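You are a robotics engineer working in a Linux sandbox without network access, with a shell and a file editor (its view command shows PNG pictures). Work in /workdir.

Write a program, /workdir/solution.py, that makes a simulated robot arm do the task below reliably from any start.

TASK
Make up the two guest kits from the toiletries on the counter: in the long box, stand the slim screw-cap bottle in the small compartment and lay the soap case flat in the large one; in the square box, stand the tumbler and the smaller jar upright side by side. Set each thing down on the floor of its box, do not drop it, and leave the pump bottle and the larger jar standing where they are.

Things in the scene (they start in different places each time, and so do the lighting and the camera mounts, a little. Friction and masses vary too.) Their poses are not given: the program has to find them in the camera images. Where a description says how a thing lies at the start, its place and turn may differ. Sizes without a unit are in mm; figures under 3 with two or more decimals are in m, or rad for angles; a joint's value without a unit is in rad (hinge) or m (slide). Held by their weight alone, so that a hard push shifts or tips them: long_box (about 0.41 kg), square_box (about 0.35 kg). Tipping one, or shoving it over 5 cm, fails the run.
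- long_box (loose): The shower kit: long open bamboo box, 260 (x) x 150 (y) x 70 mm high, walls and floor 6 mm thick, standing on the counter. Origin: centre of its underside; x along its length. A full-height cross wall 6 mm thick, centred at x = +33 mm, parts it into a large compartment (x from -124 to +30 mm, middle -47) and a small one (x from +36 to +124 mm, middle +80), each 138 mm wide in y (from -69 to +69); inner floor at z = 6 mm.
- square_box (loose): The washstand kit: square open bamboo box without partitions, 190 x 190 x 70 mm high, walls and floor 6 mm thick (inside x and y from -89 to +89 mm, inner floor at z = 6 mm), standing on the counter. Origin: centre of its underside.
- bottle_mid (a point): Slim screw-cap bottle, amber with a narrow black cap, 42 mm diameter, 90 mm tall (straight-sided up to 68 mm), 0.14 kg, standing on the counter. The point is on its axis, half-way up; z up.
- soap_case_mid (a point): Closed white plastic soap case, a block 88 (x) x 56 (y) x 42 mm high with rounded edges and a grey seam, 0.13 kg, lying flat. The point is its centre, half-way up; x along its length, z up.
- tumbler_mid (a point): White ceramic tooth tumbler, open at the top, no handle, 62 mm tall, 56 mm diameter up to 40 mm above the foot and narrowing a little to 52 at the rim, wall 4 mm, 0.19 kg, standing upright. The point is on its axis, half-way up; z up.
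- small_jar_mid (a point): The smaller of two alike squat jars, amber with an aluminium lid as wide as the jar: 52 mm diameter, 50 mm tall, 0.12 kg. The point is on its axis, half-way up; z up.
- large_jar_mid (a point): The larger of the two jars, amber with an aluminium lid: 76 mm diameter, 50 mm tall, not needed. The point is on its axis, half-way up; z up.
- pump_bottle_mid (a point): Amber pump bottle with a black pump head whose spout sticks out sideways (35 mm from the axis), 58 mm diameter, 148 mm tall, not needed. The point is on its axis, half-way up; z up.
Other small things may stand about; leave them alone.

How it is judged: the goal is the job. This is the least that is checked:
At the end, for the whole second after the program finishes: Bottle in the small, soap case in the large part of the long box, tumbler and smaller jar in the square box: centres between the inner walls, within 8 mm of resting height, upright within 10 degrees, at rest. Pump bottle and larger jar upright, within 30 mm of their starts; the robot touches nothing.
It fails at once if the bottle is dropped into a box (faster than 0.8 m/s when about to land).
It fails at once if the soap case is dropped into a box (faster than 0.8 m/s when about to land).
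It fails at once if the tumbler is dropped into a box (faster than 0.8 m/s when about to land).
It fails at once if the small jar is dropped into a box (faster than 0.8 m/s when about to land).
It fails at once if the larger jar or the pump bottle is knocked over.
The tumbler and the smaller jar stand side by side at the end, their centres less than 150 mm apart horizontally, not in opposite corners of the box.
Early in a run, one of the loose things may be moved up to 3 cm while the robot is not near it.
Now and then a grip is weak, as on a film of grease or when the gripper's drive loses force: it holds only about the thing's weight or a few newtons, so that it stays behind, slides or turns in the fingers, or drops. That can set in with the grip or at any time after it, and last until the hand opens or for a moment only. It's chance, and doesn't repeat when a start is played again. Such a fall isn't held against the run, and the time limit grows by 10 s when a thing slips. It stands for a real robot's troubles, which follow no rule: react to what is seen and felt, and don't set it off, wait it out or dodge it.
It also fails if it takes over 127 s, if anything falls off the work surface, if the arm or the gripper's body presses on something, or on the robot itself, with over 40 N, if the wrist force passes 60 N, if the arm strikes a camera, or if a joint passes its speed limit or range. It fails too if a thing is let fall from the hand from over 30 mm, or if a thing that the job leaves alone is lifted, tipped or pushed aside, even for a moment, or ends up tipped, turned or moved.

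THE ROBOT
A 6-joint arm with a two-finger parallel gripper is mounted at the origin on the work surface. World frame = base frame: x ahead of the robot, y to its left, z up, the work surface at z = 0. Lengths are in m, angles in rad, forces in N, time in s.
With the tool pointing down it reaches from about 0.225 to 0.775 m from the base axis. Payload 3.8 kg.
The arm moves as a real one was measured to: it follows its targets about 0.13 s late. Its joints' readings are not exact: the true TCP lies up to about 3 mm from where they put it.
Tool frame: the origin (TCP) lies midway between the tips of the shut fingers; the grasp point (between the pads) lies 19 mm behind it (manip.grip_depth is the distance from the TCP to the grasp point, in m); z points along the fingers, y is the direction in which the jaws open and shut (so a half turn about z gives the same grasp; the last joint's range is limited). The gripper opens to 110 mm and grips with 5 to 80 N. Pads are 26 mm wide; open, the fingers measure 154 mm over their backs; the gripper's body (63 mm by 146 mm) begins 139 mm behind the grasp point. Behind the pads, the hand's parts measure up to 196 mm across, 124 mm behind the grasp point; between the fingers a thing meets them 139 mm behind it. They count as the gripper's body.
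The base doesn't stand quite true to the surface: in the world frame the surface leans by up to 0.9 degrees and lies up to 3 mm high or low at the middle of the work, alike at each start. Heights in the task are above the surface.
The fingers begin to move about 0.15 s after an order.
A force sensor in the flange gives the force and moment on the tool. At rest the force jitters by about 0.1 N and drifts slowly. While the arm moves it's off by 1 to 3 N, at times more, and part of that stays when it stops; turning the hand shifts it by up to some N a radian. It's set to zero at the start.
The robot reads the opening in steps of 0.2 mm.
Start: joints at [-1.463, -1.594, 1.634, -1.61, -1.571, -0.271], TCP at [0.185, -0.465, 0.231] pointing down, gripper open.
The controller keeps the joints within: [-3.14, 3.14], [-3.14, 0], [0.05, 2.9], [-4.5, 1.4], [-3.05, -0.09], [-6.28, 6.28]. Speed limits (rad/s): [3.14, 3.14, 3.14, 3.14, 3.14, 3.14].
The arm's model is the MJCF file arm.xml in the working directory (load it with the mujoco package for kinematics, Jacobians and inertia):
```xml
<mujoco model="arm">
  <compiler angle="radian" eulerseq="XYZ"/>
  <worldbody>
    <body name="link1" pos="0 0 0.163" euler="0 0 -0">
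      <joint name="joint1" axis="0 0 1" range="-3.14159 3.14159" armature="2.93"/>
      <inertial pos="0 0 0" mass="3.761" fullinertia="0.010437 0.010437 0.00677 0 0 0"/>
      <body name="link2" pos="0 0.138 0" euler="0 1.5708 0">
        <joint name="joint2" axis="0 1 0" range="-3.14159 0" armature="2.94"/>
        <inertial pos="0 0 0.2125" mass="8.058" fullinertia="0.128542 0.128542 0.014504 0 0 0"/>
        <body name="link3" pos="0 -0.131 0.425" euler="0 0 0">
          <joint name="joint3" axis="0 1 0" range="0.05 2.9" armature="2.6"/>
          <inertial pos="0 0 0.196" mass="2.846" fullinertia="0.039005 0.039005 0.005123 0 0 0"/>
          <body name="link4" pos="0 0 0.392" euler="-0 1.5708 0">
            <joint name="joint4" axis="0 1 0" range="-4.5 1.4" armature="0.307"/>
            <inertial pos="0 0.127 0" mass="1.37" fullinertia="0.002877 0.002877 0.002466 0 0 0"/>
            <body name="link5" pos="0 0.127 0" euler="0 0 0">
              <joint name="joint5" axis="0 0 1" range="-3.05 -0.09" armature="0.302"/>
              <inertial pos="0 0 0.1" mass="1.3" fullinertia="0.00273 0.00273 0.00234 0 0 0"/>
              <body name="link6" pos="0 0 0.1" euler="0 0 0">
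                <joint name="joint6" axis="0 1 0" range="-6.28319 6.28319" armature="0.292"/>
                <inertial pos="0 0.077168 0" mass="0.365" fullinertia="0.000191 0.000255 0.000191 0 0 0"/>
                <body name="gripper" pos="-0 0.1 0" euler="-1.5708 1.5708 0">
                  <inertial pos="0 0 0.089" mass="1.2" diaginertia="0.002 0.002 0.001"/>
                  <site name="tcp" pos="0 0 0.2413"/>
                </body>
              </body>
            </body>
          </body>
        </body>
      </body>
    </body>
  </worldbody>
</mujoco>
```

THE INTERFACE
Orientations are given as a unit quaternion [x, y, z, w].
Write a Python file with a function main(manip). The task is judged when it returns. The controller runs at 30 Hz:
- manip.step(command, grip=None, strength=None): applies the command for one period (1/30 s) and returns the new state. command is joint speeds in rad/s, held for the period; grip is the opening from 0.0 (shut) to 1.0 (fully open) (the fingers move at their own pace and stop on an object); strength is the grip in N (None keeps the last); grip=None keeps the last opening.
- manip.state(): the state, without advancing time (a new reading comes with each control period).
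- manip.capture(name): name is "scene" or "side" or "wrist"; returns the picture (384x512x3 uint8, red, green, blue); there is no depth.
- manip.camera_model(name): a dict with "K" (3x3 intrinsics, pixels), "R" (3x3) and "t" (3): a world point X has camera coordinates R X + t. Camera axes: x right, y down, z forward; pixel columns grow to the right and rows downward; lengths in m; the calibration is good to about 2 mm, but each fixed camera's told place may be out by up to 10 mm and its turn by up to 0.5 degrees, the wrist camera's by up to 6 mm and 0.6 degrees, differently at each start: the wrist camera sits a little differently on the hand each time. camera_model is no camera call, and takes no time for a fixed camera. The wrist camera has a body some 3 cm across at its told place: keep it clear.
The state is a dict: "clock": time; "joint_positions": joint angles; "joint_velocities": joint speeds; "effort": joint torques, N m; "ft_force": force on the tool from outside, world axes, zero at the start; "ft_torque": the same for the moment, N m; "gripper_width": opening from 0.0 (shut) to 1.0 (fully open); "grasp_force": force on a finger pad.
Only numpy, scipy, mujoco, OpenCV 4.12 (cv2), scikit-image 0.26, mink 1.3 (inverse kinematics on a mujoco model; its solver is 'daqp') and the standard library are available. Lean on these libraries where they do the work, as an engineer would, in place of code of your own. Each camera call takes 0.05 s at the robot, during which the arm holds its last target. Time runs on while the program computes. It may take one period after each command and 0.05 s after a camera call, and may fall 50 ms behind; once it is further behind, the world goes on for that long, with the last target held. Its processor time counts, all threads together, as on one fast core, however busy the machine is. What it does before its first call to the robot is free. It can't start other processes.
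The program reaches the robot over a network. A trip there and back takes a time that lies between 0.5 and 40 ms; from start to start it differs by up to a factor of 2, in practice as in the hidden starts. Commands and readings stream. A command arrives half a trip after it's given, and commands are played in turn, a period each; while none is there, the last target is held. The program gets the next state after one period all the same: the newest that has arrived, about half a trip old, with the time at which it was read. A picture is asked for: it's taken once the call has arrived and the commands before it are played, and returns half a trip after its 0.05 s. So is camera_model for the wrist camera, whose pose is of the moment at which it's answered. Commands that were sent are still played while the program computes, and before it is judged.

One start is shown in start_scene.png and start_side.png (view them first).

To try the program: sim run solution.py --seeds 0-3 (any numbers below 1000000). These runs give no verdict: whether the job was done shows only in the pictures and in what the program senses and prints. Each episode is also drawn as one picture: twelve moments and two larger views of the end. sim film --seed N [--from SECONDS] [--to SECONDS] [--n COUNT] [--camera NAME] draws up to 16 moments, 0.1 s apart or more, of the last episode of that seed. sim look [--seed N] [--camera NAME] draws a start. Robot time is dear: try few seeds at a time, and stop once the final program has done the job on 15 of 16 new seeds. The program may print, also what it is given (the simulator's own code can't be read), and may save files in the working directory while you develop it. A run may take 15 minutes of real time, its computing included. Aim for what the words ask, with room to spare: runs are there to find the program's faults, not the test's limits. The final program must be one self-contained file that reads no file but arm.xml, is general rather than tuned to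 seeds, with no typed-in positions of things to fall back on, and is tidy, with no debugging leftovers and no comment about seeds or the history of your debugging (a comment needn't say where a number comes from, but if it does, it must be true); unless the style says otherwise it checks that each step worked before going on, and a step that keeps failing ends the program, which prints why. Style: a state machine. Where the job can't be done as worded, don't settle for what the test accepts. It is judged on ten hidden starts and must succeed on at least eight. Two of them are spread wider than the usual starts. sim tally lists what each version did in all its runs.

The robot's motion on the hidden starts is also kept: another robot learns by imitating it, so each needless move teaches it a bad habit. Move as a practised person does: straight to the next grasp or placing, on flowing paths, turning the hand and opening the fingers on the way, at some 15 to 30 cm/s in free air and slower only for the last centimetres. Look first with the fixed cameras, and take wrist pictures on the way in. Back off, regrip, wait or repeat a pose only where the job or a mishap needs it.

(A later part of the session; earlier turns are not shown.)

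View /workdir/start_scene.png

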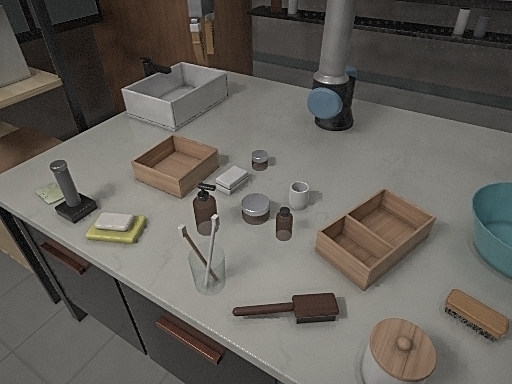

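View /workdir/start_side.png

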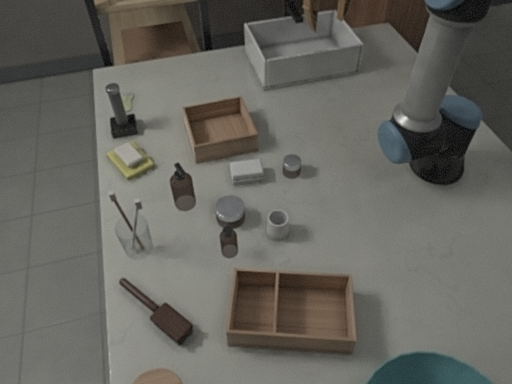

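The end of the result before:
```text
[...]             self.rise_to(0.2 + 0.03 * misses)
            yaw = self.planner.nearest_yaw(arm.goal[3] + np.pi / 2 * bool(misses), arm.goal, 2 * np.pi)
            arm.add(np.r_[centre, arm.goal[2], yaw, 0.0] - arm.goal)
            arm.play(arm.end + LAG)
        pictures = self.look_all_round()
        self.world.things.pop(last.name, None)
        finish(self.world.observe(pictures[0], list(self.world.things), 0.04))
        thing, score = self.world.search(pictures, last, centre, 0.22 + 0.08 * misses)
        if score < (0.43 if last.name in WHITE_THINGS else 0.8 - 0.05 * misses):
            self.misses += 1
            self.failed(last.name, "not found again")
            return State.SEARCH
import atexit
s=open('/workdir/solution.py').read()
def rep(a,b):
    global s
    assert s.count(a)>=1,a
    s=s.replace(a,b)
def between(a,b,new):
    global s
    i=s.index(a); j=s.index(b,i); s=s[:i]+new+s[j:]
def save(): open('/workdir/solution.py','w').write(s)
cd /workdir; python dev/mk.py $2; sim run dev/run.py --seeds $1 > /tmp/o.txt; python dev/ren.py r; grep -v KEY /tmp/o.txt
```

```bash
cd /workdir; sed -n 1738,1760p solution.py; awk 'length>120{print FILENAME": "FNR": "length}' solution.py; cat dev/mk.py; sim tally | tail -20
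```

```text
            self.misses += 1
            self.failed(last.name, "not found again")
            return State.SEARCH
        self.world.put(thing, 0.003)
        self.just_found, self.misses = thing.name, 0
        return State.CHOOSE

    def verify(self):
        """Draw back and see that all four things still stand in their places."""
        self.rise_to(0.15)
        pictures = self.look_all_round()
        for name in HOME_BOX:
            thing = self.world.things[name]
            _, score, sight = finish(self.world.best_near(pictures, thing, 0.012, 0.002, np.radians([0, -7, 7])))
            if sight > 0.5 and score < 0.15:
                return self.lose(thing, "not seen in its place at the end")
        return State.DONE


def main(manip):
    Job(manip).run()
solution.py: 428: 127
solution.py: 756: 123
solution.py: 836: 124
solution.py: 917: 132
solution.py: 1316: 123
# builds dev/run.py = solution.py + recording
s=open('solution.py').read()
s+='''

import pickle, traceback
_main=main
class _Rec:
    def __init__(s,m): s.m=m; s.log=[]; s.grip_depth=m.grip_depth
    def step(s,c,grip=None,strength=None):
        st=s.m.step(c,grip=grip,strength=strength); s.log.append((_cur[0],np.array(c),grip,st)); return st
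    def __getattr__(s,k): return getattr(s.m,k)
_cur=['']; _pics=[]; _ev=[]
def _wrapstate(n):
    f=getattr(Job,n)
    def g(self,*a,**k):
        _cur[0]=n; _J[0]=self; t=self.arm.state['clock']
        _ev.append((n,t,self.grasp,self.placing,a))
        return f(self,*a,**k)
    setattr(Job,n,g)
_J=[None]
for _n in ('survey','choose','approach','take','carry','set_down','release','search','verify','recover'): _wrapstate(_n)
_p=Arm.picture
def _pic(self,*a,**k):
    p=_p(self,*a,**k); w=_J[0].world or World(self.camera_place)
    _pics.append(dict(camera=p.camera,image=p.image,K=p.K,R=p.R,t=p.t,hand=p.hand,load=p.load,twist=p.twist,state=_cur[0],clock=self.state['clock'],mean=w.mean.copy(),cov=w.cov.copy(),things={k:replace(v) for k,v in w.things.items()},name=_J[0].grasp.thing.name if _J[0].grasp else None)); p.rec=_pics[-1]
    return p
Arm.picture=_pic
_o=World.observe
def _obs(self,p,*a,**k):
    r=yield from _o(self,p,*a,**k)
    p.rec.update(scores=r,mean2=self.mean.copy(),things2={k:replace(v) for k,v in self.things.items()}); return r
World.observe=_obs
def _plain(x):
    if isinstance(x,(Thing,Grasp,Placing)): return {'_':type(x).__name__,**{k:_plain(v) for k,v in vars(x).items()}}
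    if isinstance(x,dict): return {k:_plain(v) for k,v in x.items()}
    if isinstance(x,(list,tuple)): return type(x)(_plain(v) for v in x)
    if isinstance(x,Exception): return str(x)
    return x
def main(manip):
    r=_Rec(manip)
    try: _main(r)
    except Exception: print(traceback.format_exc())
    finally:
        k='%06d'%(abs(manip.camera_model('scene')['t'][0])*1e6)
        pickle.dump(_plain(dict(log=r.log,pics=_pics,ev=_ev,things=_J[0].world.things)),open(f'data/k{k}.pkl','wb')); print('KEY',k)
'''
open('dev/run.py','w').write(s)
import sys
s+='''
_s=World.search
def _s2(self,*a):
    t,sc=_s(self,*a); print('FOUND',t and (t.name,t.xy.round(3),t.rotation[:,2].round(2),t.floor),round(sc,2)); return t,sc
World.search=_s2
'''
if len(sys.argv)>1: s+=open(sys.argv[1]).read()
open('dev/run.py','w').write(s)
version 1, dev/grab.py: 2 runs, on seeds 0-1; peak wrist force 0 N, highest fall 0 mm, largest shift of a thing to be left alone 0 mm
version 2, dev/grab.py: 14 runs, on seeds 2-15; peak wrist force 0 N, highest fall 0 mm, largest shift of a thing to be left alone 0 mm
version 3, dev/survey.py: 3 runs, on seeds 4-6; peak wrist force 3 N, highest fall 0 mm, largest shift of a thing to be left alone 0 mm
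version 4, dev/run.py: 2 runs, on seeds 0-1; peak wrist force 35 N, highest fall 0 mm, largest shift of a thing to be left alone 0 mm
version 5, dev/run.py: 4 runs, on seeds 0-3; peak wrist force 27 N, highest fall 0 mm, largest shift of a thing to be left alone 0 mm
version 6, dev/run.py: 4 runs, on seeds 4-7; peak wrist force 0 N, highest fall 0 mm, largest shift of a thing to be left alone 0 mm
version 7, dev/run.py: 6 runs, on seeds 4-9; peak wrist force 23 N, highest fall 0 mm, largest shift of a thing to be left alone 0 mm
version 8, dev/run.py: 2 runs, on seeds 2-3; peak wrist force 23 N, highest fall 0 mm, largest shift of a thing to be left alone 0 mm
version 9, dev/run.py: 2 runs, on seeds 10-11; peak wrist force 17 N, highest fall 0 mm, largest shift of a thing to be left alone 0 mm
The program as it stands hasn't run.
```

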